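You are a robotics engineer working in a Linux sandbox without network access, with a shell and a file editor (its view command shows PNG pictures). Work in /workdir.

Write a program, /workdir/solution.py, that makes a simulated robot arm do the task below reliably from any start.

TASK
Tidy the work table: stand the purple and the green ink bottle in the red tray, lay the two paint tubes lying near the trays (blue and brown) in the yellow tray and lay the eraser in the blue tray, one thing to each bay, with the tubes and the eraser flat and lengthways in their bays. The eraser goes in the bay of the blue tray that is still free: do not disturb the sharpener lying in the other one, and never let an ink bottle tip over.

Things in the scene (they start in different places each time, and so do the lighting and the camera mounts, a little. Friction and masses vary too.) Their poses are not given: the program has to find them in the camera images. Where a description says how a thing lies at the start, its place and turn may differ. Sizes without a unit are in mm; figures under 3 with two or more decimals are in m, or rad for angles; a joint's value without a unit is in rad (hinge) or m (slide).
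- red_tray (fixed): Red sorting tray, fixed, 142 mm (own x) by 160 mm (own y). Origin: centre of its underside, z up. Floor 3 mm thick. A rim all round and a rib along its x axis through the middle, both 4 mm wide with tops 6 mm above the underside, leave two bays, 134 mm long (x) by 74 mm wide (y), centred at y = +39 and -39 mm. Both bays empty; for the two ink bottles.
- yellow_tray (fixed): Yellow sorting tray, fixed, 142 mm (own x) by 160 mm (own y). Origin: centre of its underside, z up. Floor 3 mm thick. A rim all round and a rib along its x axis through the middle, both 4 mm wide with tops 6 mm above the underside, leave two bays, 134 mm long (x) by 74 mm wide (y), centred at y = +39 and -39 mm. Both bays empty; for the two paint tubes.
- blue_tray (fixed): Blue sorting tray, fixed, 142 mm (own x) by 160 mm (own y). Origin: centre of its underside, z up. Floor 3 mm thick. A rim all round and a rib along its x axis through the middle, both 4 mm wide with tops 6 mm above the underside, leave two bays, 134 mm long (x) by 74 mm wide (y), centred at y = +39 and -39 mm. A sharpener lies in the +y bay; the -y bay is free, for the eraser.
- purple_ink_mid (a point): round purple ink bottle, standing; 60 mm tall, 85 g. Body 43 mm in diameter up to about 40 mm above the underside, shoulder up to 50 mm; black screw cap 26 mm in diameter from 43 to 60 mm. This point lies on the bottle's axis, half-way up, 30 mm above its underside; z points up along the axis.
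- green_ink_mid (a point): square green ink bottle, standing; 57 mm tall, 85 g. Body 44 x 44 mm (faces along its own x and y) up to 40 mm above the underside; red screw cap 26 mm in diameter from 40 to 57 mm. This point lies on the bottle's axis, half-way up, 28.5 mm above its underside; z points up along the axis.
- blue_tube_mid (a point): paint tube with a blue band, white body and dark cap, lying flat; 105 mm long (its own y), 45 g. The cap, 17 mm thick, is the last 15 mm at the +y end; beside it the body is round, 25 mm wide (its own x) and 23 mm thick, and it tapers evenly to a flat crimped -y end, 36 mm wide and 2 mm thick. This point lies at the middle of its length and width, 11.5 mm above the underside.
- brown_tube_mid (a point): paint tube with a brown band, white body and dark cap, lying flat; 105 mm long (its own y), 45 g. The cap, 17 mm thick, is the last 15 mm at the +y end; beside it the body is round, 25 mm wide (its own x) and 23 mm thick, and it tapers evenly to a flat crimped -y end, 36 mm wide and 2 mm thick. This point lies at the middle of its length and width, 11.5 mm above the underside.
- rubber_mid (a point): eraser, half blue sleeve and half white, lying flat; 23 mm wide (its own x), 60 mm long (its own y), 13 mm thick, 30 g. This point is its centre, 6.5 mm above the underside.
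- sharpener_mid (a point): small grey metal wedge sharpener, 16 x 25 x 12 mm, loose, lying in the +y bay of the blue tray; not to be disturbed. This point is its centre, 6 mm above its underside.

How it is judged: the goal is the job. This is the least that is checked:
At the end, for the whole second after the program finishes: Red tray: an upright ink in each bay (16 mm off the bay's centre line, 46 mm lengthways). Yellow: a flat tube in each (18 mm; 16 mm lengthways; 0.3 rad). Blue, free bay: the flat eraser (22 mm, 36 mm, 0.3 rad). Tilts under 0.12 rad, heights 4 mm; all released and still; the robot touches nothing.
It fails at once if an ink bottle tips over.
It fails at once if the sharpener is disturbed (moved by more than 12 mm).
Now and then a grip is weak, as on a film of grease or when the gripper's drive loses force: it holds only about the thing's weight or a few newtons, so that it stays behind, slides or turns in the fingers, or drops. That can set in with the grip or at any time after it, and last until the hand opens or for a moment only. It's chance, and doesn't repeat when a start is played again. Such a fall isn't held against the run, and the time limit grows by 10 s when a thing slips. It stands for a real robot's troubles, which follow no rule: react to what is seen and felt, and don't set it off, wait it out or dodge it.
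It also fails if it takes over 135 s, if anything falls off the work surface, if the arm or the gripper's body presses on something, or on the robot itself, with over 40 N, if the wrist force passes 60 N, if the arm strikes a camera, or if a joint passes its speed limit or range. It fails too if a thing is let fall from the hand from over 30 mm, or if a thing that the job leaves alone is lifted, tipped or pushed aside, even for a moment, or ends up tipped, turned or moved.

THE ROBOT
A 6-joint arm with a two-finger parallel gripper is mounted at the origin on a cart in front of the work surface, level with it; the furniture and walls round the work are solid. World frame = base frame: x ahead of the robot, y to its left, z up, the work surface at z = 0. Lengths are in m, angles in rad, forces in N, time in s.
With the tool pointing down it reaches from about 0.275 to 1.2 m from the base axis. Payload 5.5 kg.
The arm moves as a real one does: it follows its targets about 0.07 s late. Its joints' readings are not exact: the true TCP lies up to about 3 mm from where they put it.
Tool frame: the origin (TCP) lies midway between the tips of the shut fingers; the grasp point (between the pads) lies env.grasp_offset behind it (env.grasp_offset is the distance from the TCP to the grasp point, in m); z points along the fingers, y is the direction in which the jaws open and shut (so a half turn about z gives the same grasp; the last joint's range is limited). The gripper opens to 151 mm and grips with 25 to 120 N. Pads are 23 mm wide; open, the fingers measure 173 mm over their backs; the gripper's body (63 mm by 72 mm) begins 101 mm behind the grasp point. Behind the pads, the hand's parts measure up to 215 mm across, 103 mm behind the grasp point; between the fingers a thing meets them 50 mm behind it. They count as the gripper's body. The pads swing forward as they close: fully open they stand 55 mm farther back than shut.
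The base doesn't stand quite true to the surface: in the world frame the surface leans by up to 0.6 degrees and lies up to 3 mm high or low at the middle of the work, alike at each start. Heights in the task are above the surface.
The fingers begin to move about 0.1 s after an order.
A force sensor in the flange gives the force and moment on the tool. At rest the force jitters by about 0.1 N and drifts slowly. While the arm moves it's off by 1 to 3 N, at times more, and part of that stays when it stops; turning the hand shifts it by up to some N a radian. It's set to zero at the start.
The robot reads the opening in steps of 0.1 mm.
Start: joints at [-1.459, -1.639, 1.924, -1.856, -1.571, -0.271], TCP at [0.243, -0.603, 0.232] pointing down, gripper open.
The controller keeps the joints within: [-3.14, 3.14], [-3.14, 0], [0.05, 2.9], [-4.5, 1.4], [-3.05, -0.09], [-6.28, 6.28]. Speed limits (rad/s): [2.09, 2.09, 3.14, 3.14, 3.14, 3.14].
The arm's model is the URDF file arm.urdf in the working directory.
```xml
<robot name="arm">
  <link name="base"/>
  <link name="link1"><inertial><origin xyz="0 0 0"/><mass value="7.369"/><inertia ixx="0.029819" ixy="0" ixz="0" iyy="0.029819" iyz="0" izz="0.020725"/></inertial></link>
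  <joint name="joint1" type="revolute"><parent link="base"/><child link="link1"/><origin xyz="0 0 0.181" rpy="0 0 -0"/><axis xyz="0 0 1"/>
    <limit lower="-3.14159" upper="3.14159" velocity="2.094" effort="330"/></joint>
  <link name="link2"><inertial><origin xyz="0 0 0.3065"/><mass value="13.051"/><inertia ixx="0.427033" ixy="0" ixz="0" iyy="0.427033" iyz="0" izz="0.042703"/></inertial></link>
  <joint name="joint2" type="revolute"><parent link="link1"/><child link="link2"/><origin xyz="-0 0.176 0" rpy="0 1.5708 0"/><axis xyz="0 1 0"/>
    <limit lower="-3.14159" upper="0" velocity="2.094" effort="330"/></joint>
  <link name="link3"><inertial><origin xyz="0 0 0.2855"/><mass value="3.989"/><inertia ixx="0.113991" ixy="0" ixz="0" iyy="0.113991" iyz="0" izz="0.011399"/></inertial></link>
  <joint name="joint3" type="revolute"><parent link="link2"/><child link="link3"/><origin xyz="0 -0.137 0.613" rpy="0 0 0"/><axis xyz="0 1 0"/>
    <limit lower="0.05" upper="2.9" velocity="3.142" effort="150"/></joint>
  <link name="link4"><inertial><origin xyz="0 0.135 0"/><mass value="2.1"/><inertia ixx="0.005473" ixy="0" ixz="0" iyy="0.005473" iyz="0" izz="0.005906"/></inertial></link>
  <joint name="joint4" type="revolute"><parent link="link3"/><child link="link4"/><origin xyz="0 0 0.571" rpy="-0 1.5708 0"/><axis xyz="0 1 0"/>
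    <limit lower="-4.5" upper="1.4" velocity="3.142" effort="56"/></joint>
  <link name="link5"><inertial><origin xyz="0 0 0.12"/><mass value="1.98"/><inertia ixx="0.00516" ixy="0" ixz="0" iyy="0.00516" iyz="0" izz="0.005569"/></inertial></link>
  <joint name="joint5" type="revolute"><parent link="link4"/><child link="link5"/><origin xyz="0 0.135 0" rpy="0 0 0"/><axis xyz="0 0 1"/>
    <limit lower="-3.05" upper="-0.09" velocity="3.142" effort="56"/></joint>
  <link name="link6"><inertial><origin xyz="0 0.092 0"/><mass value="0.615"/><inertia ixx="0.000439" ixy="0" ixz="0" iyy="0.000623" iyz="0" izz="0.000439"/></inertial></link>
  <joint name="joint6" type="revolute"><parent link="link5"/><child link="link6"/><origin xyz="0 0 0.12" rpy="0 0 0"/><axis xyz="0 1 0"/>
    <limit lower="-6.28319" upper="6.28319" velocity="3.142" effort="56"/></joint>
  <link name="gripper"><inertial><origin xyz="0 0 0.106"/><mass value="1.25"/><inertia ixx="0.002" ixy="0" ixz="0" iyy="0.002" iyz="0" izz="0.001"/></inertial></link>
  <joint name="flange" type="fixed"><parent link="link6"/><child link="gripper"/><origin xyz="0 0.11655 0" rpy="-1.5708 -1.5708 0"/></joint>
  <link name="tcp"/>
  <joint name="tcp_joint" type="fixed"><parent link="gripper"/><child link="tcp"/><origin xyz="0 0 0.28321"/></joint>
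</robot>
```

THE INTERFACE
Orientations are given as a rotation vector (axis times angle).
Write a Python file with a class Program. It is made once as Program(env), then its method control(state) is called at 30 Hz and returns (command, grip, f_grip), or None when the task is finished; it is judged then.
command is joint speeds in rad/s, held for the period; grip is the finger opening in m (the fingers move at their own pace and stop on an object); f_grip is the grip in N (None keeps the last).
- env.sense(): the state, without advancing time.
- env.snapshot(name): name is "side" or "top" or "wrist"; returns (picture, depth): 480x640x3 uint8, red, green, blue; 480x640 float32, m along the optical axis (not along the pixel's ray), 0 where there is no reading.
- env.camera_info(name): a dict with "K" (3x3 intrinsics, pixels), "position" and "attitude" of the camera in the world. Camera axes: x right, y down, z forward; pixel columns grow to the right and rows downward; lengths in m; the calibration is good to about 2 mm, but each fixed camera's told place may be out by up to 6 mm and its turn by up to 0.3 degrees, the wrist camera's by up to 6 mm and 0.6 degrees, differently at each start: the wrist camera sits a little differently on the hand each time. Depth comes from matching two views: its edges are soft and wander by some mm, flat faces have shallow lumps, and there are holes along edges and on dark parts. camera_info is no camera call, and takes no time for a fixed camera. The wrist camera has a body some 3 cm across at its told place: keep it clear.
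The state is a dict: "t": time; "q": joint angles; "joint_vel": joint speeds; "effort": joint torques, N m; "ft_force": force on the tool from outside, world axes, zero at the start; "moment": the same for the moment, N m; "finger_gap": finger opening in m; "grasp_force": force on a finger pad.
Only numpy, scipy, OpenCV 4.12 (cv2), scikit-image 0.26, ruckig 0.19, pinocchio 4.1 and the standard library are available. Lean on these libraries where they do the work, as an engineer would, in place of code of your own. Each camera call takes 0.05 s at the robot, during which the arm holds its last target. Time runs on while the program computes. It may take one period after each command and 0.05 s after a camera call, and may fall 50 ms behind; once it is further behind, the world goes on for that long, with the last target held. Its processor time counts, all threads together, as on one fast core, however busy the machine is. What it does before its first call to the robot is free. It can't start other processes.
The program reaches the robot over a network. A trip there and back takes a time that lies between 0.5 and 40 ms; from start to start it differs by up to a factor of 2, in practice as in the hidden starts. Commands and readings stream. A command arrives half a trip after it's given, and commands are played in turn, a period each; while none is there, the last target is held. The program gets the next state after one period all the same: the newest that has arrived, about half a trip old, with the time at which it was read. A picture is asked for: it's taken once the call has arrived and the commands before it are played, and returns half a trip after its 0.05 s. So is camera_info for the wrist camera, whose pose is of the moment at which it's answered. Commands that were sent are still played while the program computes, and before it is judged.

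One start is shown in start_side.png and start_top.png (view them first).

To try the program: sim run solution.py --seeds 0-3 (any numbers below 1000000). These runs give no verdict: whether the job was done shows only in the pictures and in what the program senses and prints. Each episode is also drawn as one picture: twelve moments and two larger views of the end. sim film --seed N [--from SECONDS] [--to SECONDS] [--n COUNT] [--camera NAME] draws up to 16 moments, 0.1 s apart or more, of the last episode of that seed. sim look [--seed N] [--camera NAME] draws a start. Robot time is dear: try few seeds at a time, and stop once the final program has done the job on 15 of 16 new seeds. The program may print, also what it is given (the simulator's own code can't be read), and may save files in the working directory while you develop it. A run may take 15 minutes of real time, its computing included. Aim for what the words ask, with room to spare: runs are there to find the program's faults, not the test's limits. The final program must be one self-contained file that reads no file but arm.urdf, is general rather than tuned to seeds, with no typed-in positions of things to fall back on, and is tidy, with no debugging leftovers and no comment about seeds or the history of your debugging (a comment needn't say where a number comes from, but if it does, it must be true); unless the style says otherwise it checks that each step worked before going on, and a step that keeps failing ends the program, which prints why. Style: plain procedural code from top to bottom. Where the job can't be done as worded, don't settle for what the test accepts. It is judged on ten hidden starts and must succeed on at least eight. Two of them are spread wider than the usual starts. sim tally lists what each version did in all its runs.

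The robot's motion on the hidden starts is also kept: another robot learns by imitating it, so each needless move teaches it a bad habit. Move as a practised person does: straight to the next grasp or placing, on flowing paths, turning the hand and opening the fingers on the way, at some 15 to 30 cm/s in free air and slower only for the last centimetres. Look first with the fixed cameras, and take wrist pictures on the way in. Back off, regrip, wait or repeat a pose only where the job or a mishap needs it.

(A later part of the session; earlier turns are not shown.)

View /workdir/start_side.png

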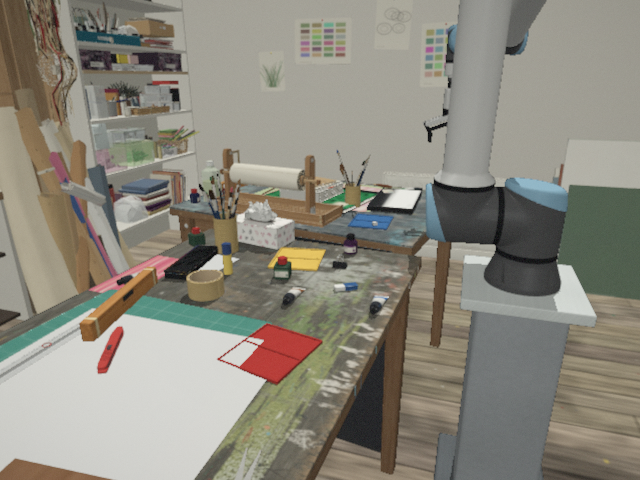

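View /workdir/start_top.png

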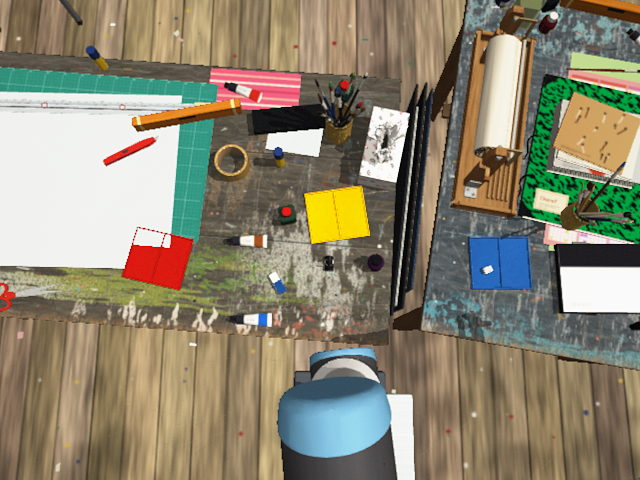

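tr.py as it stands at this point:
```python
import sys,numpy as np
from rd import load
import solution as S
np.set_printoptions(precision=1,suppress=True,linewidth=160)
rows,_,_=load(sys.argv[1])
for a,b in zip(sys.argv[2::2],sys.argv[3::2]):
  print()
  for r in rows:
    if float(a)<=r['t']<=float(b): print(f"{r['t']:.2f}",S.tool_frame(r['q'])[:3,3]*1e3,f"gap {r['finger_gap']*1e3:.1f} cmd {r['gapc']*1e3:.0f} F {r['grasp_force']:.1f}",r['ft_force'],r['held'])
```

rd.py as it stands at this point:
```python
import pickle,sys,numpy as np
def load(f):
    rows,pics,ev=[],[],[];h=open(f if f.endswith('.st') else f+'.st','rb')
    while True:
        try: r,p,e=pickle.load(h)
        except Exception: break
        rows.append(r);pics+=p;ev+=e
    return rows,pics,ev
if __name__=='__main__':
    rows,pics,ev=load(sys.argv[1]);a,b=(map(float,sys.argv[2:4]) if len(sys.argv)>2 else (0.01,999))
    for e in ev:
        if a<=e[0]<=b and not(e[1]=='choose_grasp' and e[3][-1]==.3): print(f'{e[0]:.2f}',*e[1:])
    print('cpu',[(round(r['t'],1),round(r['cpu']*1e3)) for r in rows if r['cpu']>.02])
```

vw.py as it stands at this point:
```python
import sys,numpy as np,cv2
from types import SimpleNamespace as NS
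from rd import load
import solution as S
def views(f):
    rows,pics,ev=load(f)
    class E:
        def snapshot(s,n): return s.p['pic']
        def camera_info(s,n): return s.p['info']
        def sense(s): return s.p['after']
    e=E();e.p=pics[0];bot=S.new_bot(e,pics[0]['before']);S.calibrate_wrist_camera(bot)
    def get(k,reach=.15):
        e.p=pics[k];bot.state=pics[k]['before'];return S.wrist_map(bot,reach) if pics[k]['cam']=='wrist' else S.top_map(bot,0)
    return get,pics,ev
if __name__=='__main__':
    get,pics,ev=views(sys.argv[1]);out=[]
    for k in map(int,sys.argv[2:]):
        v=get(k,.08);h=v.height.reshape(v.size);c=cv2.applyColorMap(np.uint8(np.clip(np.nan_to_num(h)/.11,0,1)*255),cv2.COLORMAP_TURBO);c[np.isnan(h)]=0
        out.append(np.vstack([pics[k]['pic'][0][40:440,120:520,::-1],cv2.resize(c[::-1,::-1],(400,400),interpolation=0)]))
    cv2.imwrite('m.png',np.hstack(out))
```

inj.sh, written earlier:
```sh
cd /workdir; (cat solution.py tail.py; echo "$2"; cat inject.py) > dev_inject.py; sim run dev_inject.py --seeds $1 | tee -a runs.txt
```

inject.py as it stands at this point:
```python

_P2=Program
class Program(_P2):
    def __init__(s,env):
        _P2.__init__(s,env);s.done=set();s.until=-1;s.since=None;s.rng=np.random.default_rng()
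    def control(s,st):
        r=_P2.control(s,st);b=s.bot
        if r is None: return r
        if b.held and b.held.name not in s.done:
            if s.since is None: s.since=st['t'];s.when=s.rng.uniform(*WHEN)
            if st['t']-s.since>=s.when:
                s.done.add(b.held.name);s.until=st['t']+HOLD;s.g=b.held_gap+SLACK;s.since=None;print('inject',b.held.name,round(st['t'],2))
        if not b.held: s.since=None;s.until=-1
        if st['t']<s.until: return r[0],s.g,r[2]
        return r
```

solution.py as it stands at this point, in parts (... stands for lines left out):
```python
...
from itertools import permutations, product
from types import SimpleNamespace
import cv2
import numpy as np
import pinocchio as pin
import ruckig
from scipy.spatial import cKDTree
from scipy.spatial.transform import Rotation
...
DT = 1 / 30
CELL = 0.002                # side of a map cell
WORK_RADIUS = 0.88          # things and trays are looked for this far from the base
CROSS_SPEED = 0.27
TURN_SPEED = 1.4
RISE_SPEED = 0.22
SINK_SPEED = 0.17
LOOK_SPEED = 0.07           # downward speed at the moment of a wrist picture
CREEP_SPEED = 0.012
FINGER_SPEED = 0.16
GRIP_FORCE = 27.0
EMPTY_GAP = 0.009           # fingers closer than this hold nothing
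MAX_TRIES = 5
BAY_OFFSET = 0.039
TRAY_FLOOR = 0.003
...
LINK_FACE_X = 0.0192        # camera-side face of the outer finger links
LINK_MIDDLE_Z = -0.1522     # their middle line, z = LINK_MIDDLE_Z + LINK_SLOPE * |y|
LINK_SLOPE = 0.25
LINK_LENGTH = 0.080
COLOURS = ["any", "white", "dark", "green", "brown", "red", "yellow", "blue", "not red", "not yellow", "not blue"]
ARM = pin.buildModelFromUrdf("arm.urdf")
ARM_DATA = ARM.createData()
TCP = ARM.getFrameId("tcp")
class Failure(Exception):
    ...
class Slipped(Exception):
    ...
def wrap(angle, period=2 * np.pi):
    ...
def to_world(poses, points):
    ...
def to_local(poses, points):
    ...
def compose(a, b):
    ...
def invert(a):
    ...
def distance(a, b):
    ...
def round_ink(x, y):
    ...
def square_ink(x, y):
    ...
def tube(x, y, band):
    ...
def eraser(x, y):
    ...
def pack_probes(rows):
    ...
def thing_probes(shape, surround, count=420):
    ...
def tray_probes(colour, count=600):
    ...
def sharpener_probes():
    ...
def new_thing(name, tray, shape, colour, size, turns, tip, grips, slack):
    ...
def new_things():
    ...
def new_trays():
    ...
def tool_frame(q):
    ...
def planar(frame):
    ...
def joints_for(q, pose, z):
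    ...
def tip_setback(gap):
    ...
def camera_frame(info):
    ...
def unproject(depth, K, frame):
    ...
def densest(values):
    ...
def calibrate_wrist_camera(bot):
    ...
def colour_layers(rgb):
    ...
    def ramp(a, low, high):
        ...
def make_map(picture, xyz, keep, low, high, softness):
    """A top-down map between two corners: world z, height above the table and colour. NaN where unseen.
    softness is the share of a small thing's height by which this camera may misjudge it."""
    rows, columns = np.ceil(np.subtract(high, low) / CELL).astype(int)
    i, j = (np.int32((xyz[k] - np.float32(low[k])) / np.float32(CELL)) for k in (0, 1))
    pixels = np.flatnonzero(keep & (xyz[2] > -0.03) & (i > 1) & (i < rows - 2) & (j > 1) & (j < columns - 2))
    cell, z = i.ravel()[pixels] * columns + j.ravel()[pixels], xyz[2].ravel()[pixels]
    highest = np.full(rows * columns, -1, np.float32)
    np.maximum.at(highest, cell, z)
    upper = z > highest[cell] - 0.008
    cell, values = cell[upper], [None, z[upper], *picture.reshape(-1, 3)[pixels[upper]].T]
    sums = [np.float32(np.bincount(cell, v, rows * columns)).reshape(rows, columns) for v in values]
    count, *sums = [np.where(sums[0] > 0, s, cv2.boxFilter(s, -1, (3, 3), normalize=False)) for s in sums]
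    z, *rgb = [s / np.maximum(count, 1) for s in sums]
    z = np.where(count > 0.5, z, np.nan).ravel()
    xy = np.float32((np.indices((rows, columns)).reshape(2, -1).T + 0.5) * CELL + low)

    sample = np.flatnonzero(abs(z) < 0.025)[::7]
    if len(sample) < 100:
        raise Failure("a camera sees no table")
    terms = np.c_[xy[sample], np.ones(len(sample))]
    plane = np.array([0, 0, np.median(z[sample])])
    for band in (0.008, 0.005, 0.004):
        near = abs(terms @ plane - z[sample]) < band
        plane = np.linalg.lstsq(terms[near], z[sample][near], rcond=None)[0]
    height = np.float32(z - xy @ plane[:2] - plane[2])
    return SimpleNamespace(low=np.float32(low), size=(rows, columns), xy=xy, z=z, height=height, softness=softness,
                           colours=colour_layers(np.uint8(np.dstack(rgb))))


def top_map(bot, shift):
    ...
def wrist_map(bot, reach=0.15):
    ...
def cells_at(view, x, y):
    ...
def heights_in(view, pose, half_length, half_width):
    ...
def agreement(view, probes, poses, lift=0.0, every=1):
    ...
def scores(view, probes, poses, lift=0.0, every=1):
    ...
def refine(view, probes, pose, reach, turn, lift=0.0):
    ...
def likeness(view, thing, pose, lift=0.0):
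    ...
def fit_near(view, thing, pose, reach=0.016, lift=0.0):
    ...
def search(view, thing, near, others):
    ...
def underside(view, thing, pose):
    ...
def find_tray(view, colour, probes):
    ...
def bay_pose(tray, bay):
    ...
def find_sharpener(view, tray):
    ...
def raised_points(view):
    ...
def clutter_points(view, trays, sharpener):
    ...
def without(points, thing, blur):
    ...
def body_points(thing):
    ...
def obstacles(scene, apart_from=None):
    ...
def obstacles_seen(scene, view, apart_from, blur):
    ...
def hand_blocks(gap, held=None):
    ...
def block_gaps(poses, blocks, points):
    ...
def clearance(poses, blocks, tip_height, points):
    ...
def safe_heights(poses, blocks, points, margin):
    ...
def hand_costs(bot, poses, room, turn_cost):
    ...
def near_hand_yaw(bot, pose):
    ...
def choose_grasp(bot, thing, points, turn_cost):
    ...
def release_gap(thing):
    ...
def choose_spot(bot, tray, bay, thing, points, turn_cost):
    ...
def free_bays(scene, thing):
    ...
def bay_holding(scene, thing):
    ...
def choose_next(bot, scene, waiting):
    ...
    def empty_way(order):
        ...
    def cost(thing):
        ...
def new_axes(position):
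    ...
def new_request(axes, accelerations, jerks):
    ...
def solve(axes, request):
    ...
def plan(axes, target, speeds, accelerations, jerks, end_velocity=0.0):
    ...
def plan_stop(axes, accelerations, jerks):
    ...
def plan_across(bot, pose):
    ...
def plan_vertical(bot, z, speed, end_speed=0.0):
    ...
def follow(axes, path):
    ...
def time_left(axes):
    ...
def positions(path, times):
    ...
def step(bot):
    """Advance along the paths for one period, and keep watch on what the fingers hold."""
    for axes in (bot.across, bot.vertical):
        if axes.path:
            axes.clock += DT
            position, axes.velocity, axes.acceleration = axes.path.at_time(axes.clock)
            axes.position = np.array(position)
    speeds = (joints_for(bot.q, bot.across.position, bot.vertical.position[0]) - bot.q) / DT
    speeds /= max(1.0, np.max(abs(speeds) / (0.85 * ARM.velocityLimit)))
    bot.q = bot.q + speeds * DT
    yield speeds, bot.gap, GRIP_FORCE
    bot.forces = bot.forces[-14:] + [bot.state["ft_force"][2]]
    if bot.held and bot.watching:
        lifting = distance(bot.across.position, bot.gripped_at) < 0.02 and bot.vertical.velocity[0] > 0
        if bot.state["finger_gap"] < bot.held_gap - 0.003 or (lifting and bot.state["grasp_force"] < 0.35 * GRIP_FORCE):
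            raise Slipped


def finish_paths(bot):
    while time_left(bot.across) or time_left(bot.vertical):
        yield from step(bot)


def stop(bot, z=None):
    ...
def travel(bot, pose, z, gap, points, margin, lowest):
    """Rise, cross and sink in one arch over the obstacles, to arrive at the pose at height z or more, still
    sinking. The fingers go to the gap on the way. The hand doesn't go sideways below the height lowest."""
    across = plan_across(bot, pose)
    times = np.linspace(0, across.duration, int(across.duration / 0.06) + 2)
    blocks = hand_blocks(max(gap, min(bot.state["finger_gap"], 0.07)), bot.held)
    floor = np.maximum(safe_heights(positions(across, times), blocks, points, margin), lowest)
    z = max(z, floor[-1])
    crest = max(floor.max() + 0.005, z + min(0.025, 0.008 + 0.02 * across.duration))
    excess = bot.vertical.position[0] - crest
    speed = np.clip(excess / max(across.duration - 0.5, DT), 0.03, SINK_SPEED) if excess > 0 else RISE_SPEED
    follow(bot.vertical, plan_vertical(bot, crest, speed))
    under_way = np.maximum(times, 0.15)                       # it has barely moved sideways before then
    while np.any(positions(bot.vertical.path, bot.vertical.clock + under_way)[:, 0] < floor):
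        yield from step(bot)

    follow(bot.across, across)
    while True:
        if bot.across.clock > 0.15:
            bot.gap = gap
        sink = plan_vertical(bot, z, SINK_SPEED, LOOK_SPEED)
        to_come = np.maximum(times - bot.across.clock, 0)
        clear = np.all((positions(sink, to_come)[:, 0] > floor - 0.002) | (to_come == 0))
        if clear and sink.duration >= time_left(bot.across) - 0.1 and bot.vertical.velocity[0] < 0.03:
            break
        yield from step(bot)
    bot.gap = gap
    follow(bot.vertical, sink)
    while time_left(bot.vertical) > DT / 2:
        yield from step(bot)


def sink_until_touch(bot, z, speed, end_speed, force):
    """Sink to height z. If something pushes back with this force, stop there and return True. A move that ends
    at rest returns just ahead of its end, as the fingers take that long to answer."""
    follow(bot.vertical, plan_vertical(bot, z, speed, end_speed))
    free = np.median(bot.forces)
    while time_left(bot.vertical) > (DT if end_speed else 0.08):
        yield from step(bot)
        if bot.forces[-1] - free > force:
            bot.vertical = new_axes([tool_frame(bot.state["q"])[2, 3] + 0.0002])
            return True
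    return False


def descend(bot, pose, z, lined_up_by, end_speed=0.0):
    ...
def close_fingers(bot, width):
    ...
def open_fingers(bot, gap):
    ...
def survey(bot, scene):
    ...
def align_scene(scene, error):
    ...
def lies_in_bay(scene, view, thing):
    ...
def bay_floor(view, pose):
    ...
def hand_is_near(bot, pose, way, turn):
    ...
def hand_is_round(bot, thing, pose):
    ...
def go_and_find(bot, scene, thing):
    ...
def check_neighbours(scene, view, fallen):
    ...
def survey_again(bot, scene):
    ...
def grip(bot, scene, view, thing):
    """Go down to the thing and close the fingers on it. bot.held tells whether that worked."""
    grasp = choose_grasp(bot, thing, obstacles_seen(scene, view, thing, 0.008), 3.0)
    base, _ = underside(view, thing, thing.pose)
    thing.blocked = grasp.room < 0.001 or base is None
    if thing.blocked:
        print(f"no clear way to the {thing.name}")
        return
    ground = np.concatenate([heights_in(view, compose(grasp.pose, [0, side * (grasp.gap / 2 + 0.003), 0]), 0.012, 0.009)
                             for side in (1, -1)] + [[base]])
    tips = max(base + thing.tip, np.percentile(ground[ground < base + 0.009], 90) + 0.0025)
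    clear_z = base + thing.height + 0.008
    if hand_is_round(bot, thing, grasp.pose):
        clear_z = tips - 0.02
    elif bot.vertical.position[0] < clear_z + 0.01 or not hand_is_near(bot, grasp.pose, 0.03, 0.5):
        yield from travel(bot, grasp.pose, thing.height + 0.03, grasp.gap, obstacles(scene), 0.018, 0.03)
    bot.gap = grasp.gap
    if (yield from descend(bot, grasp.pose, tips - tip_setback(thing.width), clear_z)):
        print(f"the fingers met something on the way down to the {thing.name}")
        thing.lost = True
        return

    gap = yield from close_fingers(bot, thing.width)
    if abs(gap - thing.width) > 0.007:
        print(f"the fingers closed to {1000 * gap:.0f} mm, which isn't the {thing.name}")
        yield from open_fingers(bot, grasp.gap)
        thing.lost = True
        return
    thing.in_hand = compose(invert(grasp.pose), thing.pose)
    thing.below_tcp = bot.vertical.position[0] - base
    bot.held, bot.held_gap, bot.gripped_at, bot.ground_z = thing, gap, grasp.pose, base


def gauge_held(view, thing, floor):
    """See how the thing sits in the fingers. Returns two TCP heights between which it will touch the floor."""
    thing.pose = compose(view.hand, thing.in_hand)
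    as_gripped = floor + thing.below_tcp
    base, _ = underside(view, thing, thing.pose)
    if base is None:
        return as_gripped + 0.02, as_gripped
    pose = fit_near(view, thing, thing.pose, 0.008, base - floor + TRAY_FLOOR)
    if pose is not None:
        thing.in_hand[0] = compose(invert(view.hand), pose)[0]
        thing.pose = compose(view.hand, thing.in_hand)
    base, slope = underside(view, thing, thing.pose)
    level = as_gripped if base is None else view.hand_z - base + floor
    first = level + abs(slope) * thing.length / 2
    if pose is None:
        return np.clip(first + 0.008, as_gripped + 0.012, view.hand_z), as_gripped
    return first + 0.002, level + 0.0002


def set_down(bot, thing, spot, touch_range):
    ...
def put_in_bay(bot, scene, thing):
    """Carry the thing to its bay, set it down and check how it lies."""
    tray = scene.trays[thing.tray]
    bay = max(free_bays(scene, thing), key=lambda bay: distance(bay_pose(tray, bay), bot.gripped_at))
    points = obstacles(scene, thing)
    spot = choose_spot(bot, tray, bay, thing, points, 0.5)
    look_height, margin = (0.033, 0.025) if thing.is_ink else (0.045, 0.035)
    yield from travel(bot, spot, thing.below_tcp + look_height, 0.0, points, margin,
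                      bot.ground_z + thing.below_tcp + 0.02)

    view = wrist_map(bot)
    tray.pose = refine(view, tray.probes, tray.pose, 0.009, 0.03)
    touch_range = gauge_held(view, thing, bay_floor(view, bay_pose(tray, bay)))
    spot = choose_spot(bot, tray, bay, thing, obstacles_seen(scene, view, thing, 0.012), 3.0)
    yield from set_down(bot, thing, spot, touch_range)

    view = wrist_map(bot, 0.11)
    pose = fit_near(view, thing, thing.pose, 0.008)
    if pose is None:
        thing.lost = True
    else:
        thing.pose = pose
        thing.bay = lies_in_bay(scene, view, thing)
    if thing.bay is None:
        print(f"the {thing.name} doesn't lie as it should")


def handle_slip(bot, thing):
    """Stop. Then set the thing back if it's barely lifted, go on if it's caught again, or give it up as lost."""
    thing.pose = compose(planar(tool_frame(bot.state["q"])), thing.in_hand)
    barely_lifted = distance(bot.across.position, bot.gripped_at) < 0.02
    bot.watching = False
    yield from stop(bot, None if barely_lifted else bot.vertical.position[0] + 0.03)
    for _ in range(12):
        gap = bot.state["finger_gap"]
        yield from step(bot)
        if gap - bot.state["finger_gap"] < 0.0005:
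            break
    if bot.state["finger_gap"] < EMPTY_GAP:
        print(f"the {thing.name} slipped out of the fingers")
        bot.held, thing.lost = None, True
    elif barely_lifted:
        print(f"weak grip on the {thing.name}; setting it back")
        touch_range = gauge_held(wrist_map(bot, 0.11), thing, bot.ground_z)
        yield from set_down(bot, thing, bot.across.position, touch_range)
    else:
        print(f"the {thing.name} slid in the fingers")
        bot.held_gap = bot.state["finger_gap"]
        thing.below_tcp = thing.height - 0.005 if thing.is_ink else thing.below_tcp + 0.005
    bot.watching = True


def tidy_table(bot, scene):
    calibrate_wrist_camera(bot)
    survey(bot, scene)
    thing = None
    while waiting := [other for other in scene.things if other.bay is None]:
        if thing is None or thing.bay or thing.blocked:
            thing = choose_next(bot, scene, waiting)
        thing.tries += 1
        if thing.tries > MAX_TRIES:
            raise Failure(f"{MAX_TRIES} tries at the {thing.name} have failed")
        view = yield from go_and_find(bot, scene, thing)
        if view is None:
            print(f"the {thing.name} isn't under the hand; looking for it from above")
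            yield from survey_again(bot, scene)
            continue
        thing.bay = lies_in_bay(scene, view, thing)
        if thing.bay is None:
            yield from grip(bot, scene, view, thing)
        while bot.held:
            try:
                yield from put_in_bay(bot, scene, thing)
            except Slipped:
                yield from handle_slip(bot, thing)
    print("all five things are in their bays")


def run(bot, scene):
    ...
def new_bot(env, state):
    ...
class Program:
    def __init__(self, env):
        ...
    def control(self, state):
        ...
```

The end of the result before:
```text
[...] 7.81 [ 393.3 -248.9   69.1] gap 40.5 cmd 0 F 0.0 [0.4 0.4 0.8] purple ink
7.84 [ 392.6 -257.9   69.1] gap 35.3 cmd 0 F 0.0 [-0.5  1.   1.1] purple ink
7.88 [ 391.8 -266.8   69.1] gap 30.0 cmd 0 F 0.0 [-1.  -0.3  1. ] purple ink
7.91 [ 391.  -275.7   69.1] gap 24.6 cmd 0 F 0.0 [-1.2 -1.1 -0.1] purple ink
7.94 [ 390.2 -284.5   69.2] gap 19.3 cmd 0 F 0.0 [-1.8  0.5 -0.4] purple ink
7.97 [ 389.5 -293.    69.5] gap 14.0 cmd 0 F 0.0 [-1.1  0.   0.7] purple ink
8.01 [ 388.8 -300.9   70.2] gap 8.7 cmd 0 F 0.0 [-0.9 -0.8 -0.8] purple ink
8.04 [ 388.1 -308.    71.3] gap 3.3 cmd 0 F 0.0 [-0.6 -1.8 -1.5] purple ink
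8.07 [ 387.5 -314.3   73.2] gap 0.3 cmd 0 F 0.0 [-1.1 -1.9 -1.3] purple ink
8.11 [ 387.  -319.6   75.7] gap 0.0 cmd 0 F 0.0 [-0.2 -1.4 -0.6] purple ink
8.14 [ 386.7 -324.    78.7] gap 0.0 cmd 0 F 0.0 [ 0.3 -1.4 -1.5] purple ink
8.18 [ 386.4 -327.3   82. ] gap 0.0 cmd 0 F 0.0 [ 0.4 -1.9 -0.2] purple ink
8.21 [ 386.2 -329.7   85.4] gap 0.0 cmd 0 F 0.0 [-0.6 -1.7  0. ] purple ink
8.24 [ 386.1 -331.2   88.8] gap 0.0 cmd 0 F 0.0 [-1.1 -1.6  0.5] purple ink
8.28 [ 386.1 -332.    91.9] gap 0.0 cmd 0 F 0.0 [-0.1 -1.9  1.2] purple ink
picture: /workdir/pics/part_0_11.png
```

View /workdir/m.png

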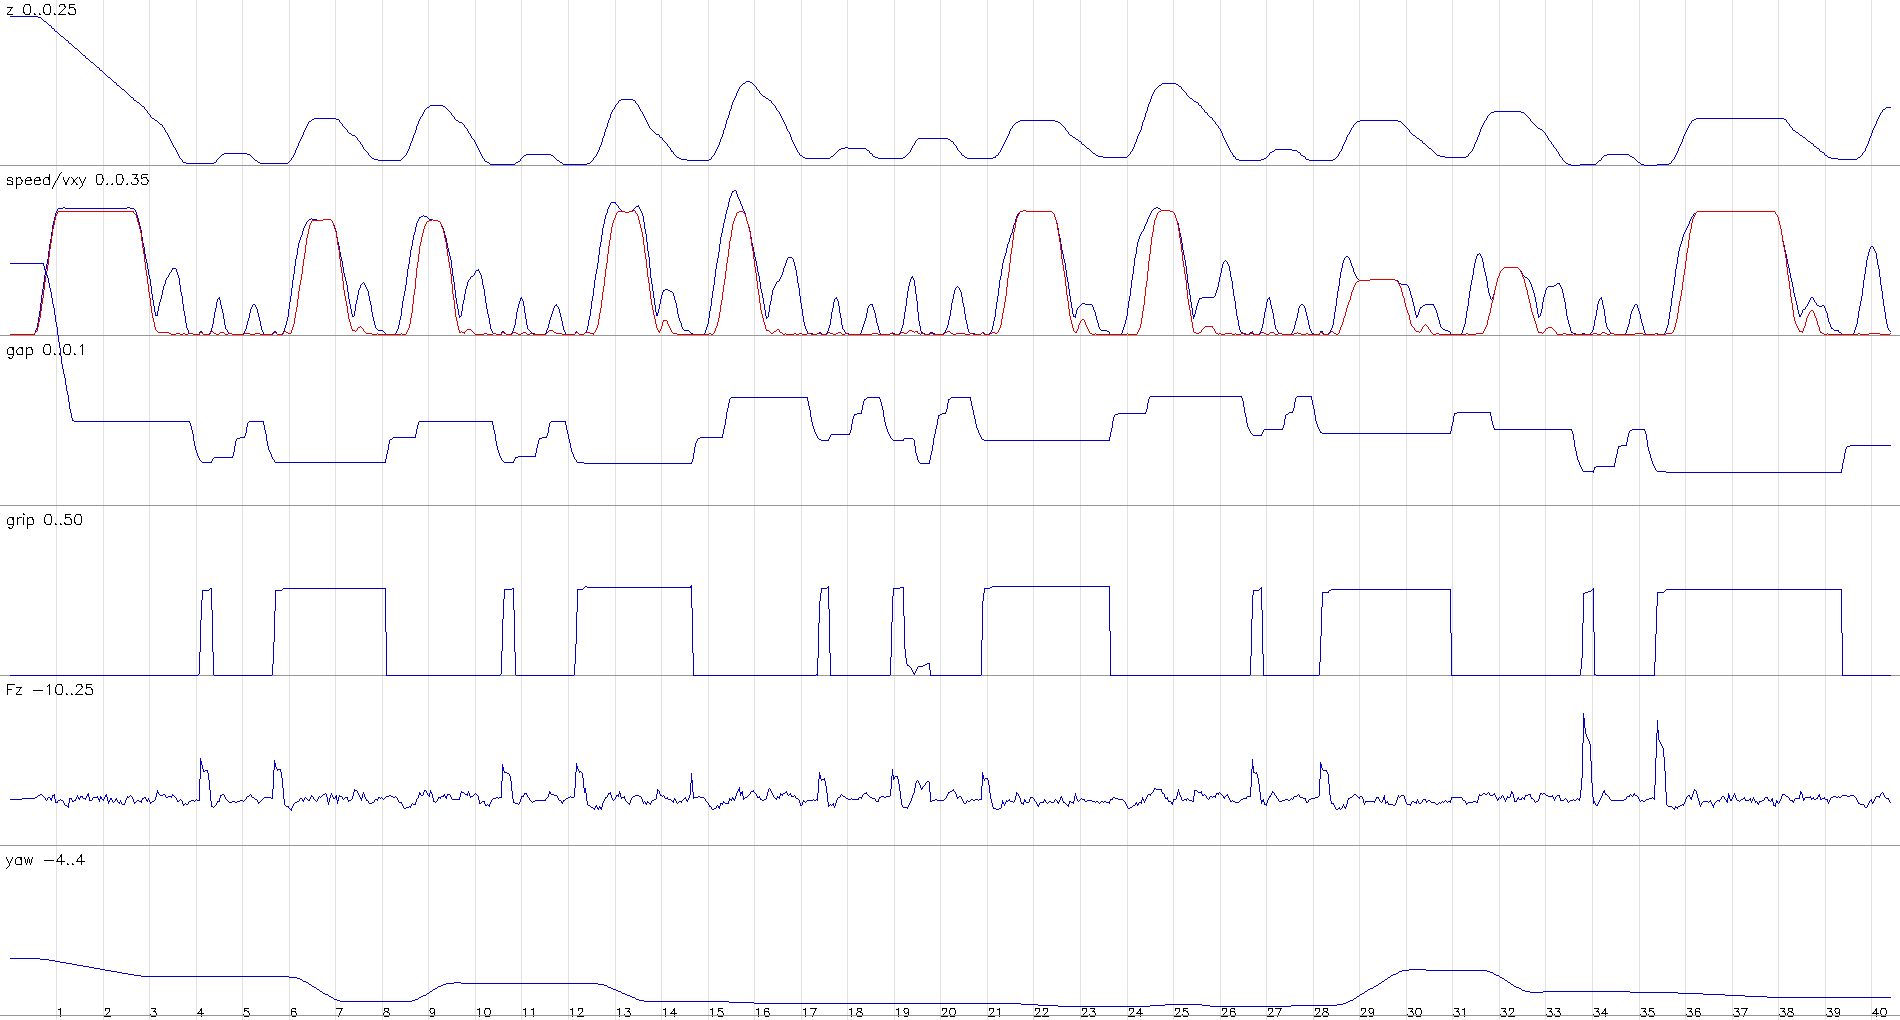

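```bash
cd /workdir; sed -i "s/if st\['t'\]-s.since>=s.when:/if st['t']-s.since>=s.when and not -.27<b.across.position[1]<-.03:/" inject.py; bash inj.sh 11,13 'WHEN=(0.5,1.3);HOLD=.1;SLACK=.005'
```

```text
seed 11: ran (11.31 s, 0.32 s of it while the program computed)
  peaks (forces smoothed over 0.04 s; joint_speed as a share of its limit): {'wrist_N': 7.09, 'joint_speed': 0.33}
  printed:
    /workdir/logs/19108241_2004
    inject purple ink 6.01
    the purple ink slipped out of the fingers
    the purple ink isn't under the hand; looking for it from above
    giving up: can't find the purple ink standing
seed 13: stopped at 24.62 s: the force at the wrist passed 60 N (24.62 s, 0.48 s of it while the program computed)
  peaks (forces smoothed over 0.04 s; joint_speed as a share of its limit): {'wrist_N': 61.17, 'joint_speed': 0.37}
  printed:
    /workdir/logs/19108661_2005
    inject blue tube 5.74
    the blue tube slipped out of the fingers
    inject green ink 14.86
    the green ink slipped out of the fingers
    inject purple ink 24.18
seed 11 drawn, picture: /workdir/pics/film_28_11.png
seed 13 drawn, picture: /workdir/pics/film_28_13.png
2 run
```

```bash
cd /workdir; python tr.py logs/19108241_2004 5.9 6.5;  python tr.py logs/19108661_2005 23.9 24.7; python rd.py logs/19108661_2005 5 25 | cut -c1-120; sim film --seed 11 --from 6.0 --to 7.1 --n 12 --camera wrist
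```

```text

5.91 [ 395.  -220.9   69. ] gap 40.7 cmd 0 F 27.5 [ 0.4  1.6 -0.6] purple ink
5.94 [ 394.  -229.8   69. ] gap 40.7 cmd 0 F 27.5 [ 0.4 -0.1 -0.3] purple ink
5.97 [ 393.  -238.7   69. ] gap 40.7 cmd 0 F 27.5 [-0.6  0.3 -0.9] purple ink
6.01 [ 392.  -247.7   69. ] gap 40.7 cmd 0 F 27.5 [-0.2  0.3 -1.4] purple ink
6.04 [ 390.9 -256.6   69. ] gap 40.7 cmd 0 F 27.5 [-1.1 -0.9 -1.5] purple ink
6.08 [ 389.9 -265.6   69. ] gap 40.7 cmd 0 F 27.5 [-1.5  0.6 -0.3] purple ink
6.11 [ 388.9 -274.5   69. ] gap 40.7 cmd 0 F 27.5 [-1.3  0.4  0. ] purple ink
6.14 [ 387.9 -283.4   69. ] gap 44.4 cmd 0 F 0.0 [ 0.1 -0.   0.5] purple ink
6.17 [ 386.9 -292.4   69.1] gap 45.6 cmd 0 F 0.0 [-0.9  0.3  0.1] purple ink
6.21 [ 385.9 -301.2   69.1] gap 45.7 cmd 0 F 0.0 [-0.5  0.4  1. ] purple ink
6.24 [ 384.9 -309.8   69. ] gap 42.0 cmd 0 F 0.0 [-0.3 -0.9  0.1] purple ink
6.28 [ 384.  -318.1   68.7] gap 36.8 cmd 0 F 0.0 [-0.7 -1.1  1. ] purple ink
6.31 [ 383.1 -325.9   68.1] gap 31.5 cmd 0 F 0.0 [-1.  -0.8  0.5] purple ink
6.34 [ 382.4 -333.    66.9] gap 26.2 cmd 0 F 0.0 [-0.4 -2.4  0.4] purple ink
6.38 [ 381.7 -339.3   65.1] gap 20.8 cmd 0 F 0.0 [-1.7 -1.9  1.1] purple ink
6.41 [ 381.1 -344.6   62.8] gap 15.5 cmd 0 F 0.0 [-0.7 -1.4  1. ] purple ink
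6.44 [ 380.5 -348.9   60.1] gap 10.2 cmd 0 F 0.0 [-1.1 -1.8  0.5] purple ink
6.47 [ 380.1 -352.1   57.2] gap 4.8 cmd 0 F 0.0 [-1.6 -1.  -0.3] purple ink

23.92 [510.5 277.8  68. ] gap 40.2 cmd 0 F 27.4 [ 1.1 -3.7 -0.2] purple ink
23.95 [507.7 285.2  68.8] gap 40.2 cmd 0 F 27.4 [ 1.7 -3.4 -0.4] purple ink
23.98 [504.9 292.6  69.2] gap 40.2 cmd 0 F 27.4 [ 2.9 -3.5 -0.4] purple ink
24.02 [502.2 300.   69.3] gap 40.2 cmd 0 F 27.4 [ 4.1 -3.1 -0.8] purple ink
24.05 [499.3 307.4  69.2] gap 40.2 cmd 0 F 27.4 [ 3.6 -3.2 -2.1] purple ink
24.08 [496.5 314.8  69.1] gap 40.2 cmd 0 F 27.4 [ 4.4 -2.6 -2. ] purple ink
24.12 [493.7 322.2  69.1] gap 40.2 cmd 0 F 27.4 [ 3.  -2.9 -1. ] purple ink
24.15 [491.  329.6  68.9] gap 40.2 cmd 0 F 27.4 [ 2.1 -2.3 -0.4] purple ink
24.18 [488.4 336.7  68.6] gap 40.2 cmd 0 F 27.4 [ 2.  -2.9  0. ] purple ink
24.22 [485.9 343.6  67.9] gap 40.2 cmd 0 F 27.4 [ 2.1 -2.1  0. ] purple ink
24.25 [483.6 350.   66.7] gap 40.2 cmd 0 F 27.4 [ 3.7 -1.3  0.7] purple ink
24.28 [481.6 355.8  65. ] gap 40.2 cmd 0 F 27.4 [ 3.1 -0.7  0.3] purple ink
24.32 [479.7 360.9  62.6] gap 43.8 cmd 0 F 0.0 [ 3.9 -1.3  1.3] purple ink
24.35 [478.1 365.3  59.8] gap 45.0 cmd 0 F 0.0 [ 4.7 -0.3  0.5] purple ink
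24.38 [476.6 369.   56.7] gap 45.1 cmd 0 F 0.0 [ 3.4 -1.2  0.7] purple ink
24.42 [475.4 372.   53.5] gap 41.4 cmd 0 F 0.5 [-6.6 11.1  0.7] purple ink
24.45 [474.5 374.3  50.5] gap 36.2 cmd 0 F 0.0 [ 3.8 -1.1  0.3] purple ink
24.48 [473.9 375.8  47.8] gap 30.9 cmd 0 F 0.1 [ 3.3 -2.4  0.1] purple ink
24.52 [473.5 376.9  45.3] gap 25.5 cmd 0 F 3.0 [-0.4  0.9  4. ] purple ink
24.55 [474.  377.7  43.8] gap 24.3 cmd 0 F 24.2 [-5.7 -8.7 48.6] purple ink
24.58 [475.  378.4  43. ] gap 24.3 cmd 0 F 27.5 [-8.6 -9.5 57. ] purple ink
24.62 [475.7 378.7  42.5] gap 24.3 cmd 0 F 32.0 [-11.7 -11.7  71.8] purple ink
5.97 wrist_map 38 ([0.6111, 0.0457, -0.2631], 0.0509, 3)
5.97 bay_floor 0 ([0.6225, 0.042, 2.8763], 0.0015)
5.97 underside 4 (0.0053, -0.0359)
5.97 likeness 0 ('blue tube', [0.6258, 0.0427, 2.8971], 0.9942)
5.97 underside 0 (0.0047, -0.0183)
5.97 choose_spot 0 [0.6081, 0.0459, -0.2653]
6.80 choose_grasp 12 ('blue tube', [0.6151, 0.0455, -0.2529], 0.052, 0.05, 0.5)
7.47 wrist_map 43 ([0.627, 0.0424, -0.258], 0.0968, 4)
7.47 likeness 0 ('blue tube', [0.6463, 0.062, 2.7074], 0.9124)
7.47 likeness 0 ('blue tube', [0.6527, 0.0588, 2.6709], 0.8745)
7.47 likeness 0 ('blue tube', [0.6234, 0.0736, 5.6597], 0.2)
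7.47 likeness 0 ('blue tube', [0.6438, 0.059, 2.1836], 0.5922)
7.47 choose_grasp 8 ('blue tube', [0.6354, 0.067, -0.4342], 0.052, 0.05, 3.0)
7.47 underside 0 (0.0018, -0.0135)
8.88 choose_spot 3 [0.5905, -0.0301, -0.2653]
9.98 wrist_map 36 ([0.5908, -0.0299, -0.2681], 0.0516, 5)
9.98 bay_floor 4 ([0.6032, -0.0317, 2.8862], 0.0026)
9.98 underside 0 (0.0492, -0.0)
9.98 likeness 0 ('blue tube', [0.5977, -0.0327, 2.8295], 0.9763)
9.98 underside 0 (0.0503, -0.0076)
9.98 choose_spot 4 [0.5961, -0.0298, -0.2554]
10.97 wrist_map 29 ([0.5961, -0.0298, -0.2553], 0.0054, 6)
10.97 likeness 0 ('blue tube', [0.6067, -0.0321, 2.8142], 0.896)
10.97 underside 0 (0.0035, -0.007)
10.97 bay_floor 0 ([0.6032, -0.0317, 2.8862], 0.0026)
10.97 choose_next 56 green ink
10.97 choose_grasp 8 ('green ink', [0.6024, 0.1989, -0.7834], 0.068, 0.0335, 0.5)
12.61 wrist_map 29 ([0.6018, 0.1971, -0.7703], 0.1057, 7)
12.61 likeness 4 ('green ink', [0.6005, 0.1989, 0.7134], 1.0)
12.61 choose_grasp 4 ('green ink', [0.6005, 0.1989, -0.8574], 0.068, 0.0312, 3.0)
12.61 underside 0 (-0.0024, -0.0)
14.06 choose_spot 5 [0.4861, 0.4577, -0.1244]
15.76 choose_grasp 14 ('green ink', [0.557, 0.2909, 0.9927], 0.068, 0.0295, 0.5)
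16.56 wrist_map 50 ([0.5569, 0.2912, -0.4258], 0.1309, 8)
16.56 likeness 4 ('green ink', [0.5607, 0.3016, 1.1521], 1.0)
16.56 likeness 0 ('green ink', [0.5605, 0.3012, -0.312], 1.0)
16.56 likeness 0 ('green ink', [0.5606, 0.3044, 0.3567], 0.9853)
16.56 likeness 0 ('green ink', [0.5577, 0.3027, 1.0158], 1.0)
16.56 likeness 0 ('purple ink', [0.5277, 0.2289, 0.0], 1.0)
16.56 choose_grasp 8 ('green ink', [0.5607, 0.3016, -0.4187], 0.062, 0.006, 3.0)
16.56 underside 0 (-0.0035, -0.0)
17.91 choose_spot 3 [0.4861, 0.4577, -0.1244]
19.24 wrist_map 34 ([0.4865, 0.4564, -0.1269], 0.047, 9)
19.24 bay_floor 4 ([0.4824, 0.4552, 3.0238], -0.0017)
19.24 underside 0 (0.0364, -0.0)
19.24 likeness 0 ('green ink', [0.4865, 0.4564, 1.3079], 1.0)
19.24 underside 0 (0.0364, -0.0)
19.24 choose_spot 0 [0.4824, 0.4552, -0.1178]
20.17 wrist_map 31 ([0.4824, 0.4552, -0.1178], 0.0091, 10)
20.17 likeness 4 ('green ink', [0.4827, 0.4552, 1.425], 1.0)
20.17 underside 0 (-0.0013, -0.0)
20.17 bay_floor 0 ([0.4824, 0.4552, 3.0238], -0.0013)
20.17 choose_next 42 purple ink
20.17 choose_grasp 17 ('purple ink', [0.5277, 0.2289, 0.0], 0.067, 0.036, 0.5)
21.97 wrist_map 27 ([0.5274, 0.2308, -0.0015], 0.1087, 11)
21.97 likeness 0 ('purple ink', [0.5277, 0.2299, 0.0], 1.0)
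21.97 choose_grasp 4 ('purple ink', [0.5277, 0.2299, -0.0], 0.067, 0.0363, 3.0)
21.97 underside 0 (-0.003, -0.0)
23.22 choose_spot 8 [0.4733, 0.3777, 0.9294]
cpu [(0.0, 682), (3.3, 59), (6.0, 62), (7.5, 83), (10.0, 60), (11.0, 105), (12.6, 41), (16.6, 82), (19.2, 49), (20.2, 10
picture: /workdir/pics/part_1_11.png
```

```bash
cd /workdir; cp pics/part_1_11.png a.png; sim film --seed 11 --from 6.0 --to 7.5 --n 16 --camera side; python vw.py logs/19108241_2004 3; cp m.png m3.png;  python vw.py logs/19108661_2005 3 4 5 6 8
```

View /workdir/a.png

View /workdir/m.png

```text
picture: /workdir/pics/part_2_11.png
```

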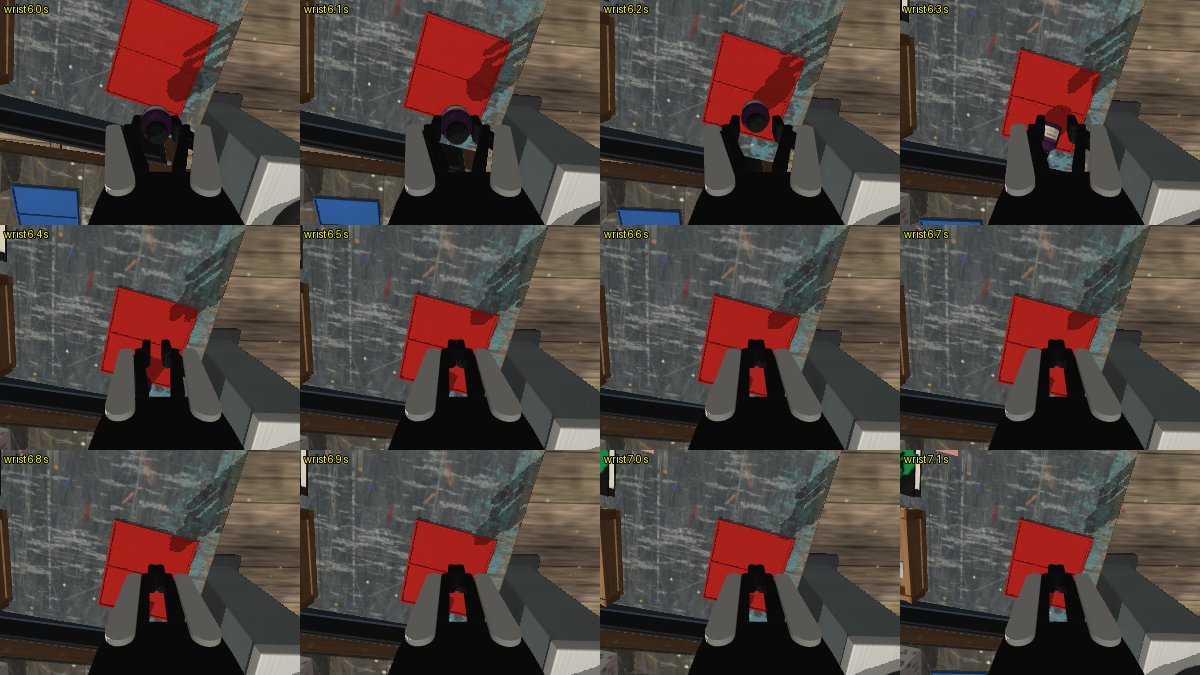

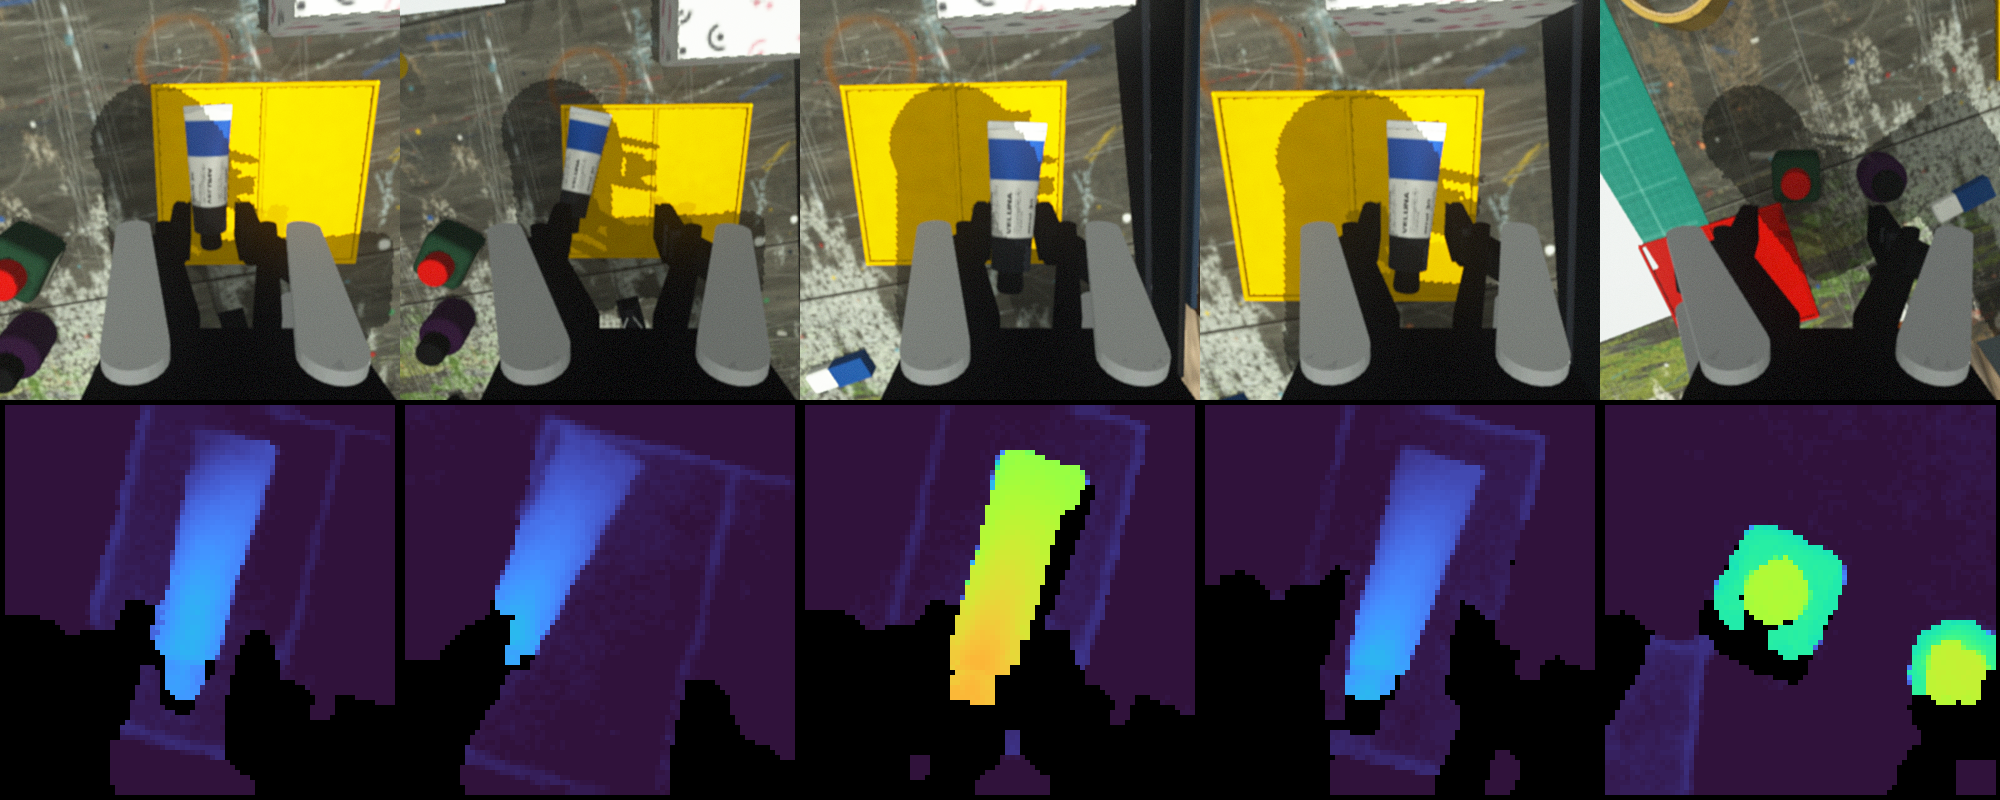

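```bash
cd /workdir; python - <<'E'
s=open('solution.py').read()
def rep(a,b):
    global s
    assert s.count(a)==1,a
    s=s.replace(a,b)
def between(a,b,new):
    global s
    i=s.index(a);j=s.index(b,i);s=s[:i]+new+s[j:]
between('    if bot.held and bot.watching:','def finish_paths','''    if bot.held and bot.watching and grip_gives_way(bot):
        raise Slipped


def barely_lifted(bot):
    return distance(bot.across.position, bot.gripped_at) < 0.02


def grip_gives_way(bot):
    """Whether the fingers are closing further, or have just lost their force while lifting or lowering."""
    was_firm, bot.firm = bot.firm, bot.state["grasp_force"] > 0.35 * GRIP_FORCE
    rising = bot.vertical.velocity[0]
    delicate = rising < -2 * CREEP_SPEED or (rising > 0 and barely_lifted(bot))
    return bot.state["finger_gap"] < bot.held_gap - 0.003 or (delicate and was_firm and not bot.firm)


def halt_sinking(bot):
    """Hold the height at which the arm now is, though its target is already lower."""
    bot.vertical = new_axes([tool_frame(bot.state["q"])[2, 3] + 0.0002])


''')
rep('''            bot.vertical = new_axes([tool_frame(bot.state["q"])[2, 3] + 0.0002])
            return True''','''            halt_sinking(bot)
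            return True''')
rep('''    bot.held, bot.held_gap, bot.gripped_at, bot.ground_z = thing, gap, grasp.pose, base''','''    bot.held, bot.held_gap, bot.firm, bot.gripped_at, bot.ground_z = thing, gap, True, grasp.pose, base''')
between('def handle_slip','def tidy_table','''def handle_slip(bot, thing):
    """Stop. Then give the thing up as lost, set it down if it's hardly off the table, or carry on as it now hangs."""
    thing.pose = compose(planar(tool_frame(bot.state["q"])), thing.in_hand)
    at_start, cruising = barely_lifted(bot), np.hypot(*bot.across.velocity[:2]) > 0.12
    bot.watching = False
    if bot.vertical.velocity[0] < 0:
        halt_sinking(bot)
    yield from stop(bot, bot.vertical.position[0] + 0.025 if cruising and not at_start else None)
    gaps = []
    while len(gaps) < 3 or gaps[-3] - gaps[-1] > 0.001:
        yield from step(bot)
        gaps.append(bot.state["finger_gap"])

    if gaps[-1] < EMPTY_GAP:
        print(f"the {thing.name} slipped out of the fingers")
        bot.held, thing.lost = None, True
    else:
        view = wrist_map(bot, 0.11)
        ground = bot.ground_z if at_start else view.table_z + TRAY_FLOOR
        high, low = gauge_held(view, thing, ground)
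        if at_start or low > view.hand_z - 0.004:
            print(f"weak grip on the {thing.name}; setting it down")
            yield from set_down(bot, thing, bot.across.position, (high, low))
        else:
            print(f"weak grip on the {thing.name}; carrying on as it hangs")
            bot.held_gap, thing.below_tcp = gaps[-1], high - ground - 0.002
    bot.watching = True


''')
rep('''height=height, softness=softness,
                           colours=''','''height=height, softness=softness,
                           table_z=plane @ [*np.add(low, high) / 2, 1], colours=''')
rep('''    first = level + abs(slope) * thing.length / 2
    if pose is None:
        return np.clip(first + 0.008, as_gripped + 0.012, view.hand_z), as_gripped
    return first + 0.002, level + 0.0002''','''    first = level + abs(slope) * thing.length / 2
    if pose is None:
        return min(max(first + 0.008, as_gripped + 0.012), view.hand_z), as_gripped
    return min(first + 0.002, view.hand_z), level + 0.0002''')
rep('''    look_height, margin = (0.033, 0.025) if thing.is_ink else (0.045, 0.035)
    yield from travel(bot, spot, thing.below_tcp + look_height, 0.0, points, margin,
                      bot.ground_z + thing.below_tcp + 0.02)''','''    yield from travel(bot, spot, thing.below_tcp + 0.03, 0.0, points, 0.025, bot.ground_z + thing.below_tcp + 0.018)''')
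rep('min(0.025, 0.008 + 0.02 * across.duration)','min(0.018, 0.008 + 0.02 * across.duration)')
open('solution.py','w').write(s)
E
bash inj.sh 13,14,15 'WHEN=(0.5,1.3);HOLD=.1;SLACK=.0025'
```

```text
seed 13: ran (17.9 s, 0.51 s of it while the program computed)
  peaks (forces smoothed over 0.04 s; joint_speed as a share of its limit): {'wrist_N': 11.7, 'joint_speed': 0.44}
  printed:
    /workdir/logs/19304355_2147
    inject blue tube 5.45
    inject green ink 10.43
    the green ink slipped out of the fingers
    the green ink isn't under the hand; looking for it from above
    giving up: can't find the green ink standing
seed 14: ran (63.76 s, 0.9 s of it while the program computed)
  peaks (forces smoothed over 0.04 s; joint_speed as a share of its limit): {'wrist_N': 30.19, 'joint_speed': 0.58}
  printed:
    /workdir/logs/19304686_2151
    inject purple ink 5.13
    the purple ink slipped out of the fingers
    the purple ink isn't under the hand; looking for it from above
    the purple ink doesn't lie as it should
    the green ink isn't under the hand; looking for it from above
    weak grip on the green ink; setting it down
    inject green ink 35.55
    inject brown tube 43.29
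    inject blue tube 49.52
    inject eraser 54.54
    the eraser slipped out of the fingers
    all five things are in their bays
seed 15: ran (10.96 s, 0.39 s of it while the program computed)
  peaks (forces smoothed over 0.04 s; joint_speed as a share of its limit): {'wrist_N': 6.98, 'joint_speed': 0.32}
  printed:
    /workdir/logs/19304576_2150
    inject green ink 5.92
    the green ink slipped out of the fingers
    the green ink isn't under the hand; looking for it from above
    giving up: can't find the green ink standing
seed 13 drawn, picture: /workdir/pics/film_31_13.png
seed 14 drawn, picture: /workdir/pics/film_31_14.png
seed 15 drawn, picture: /workdir/pics/film_31_15.png
3 run
```

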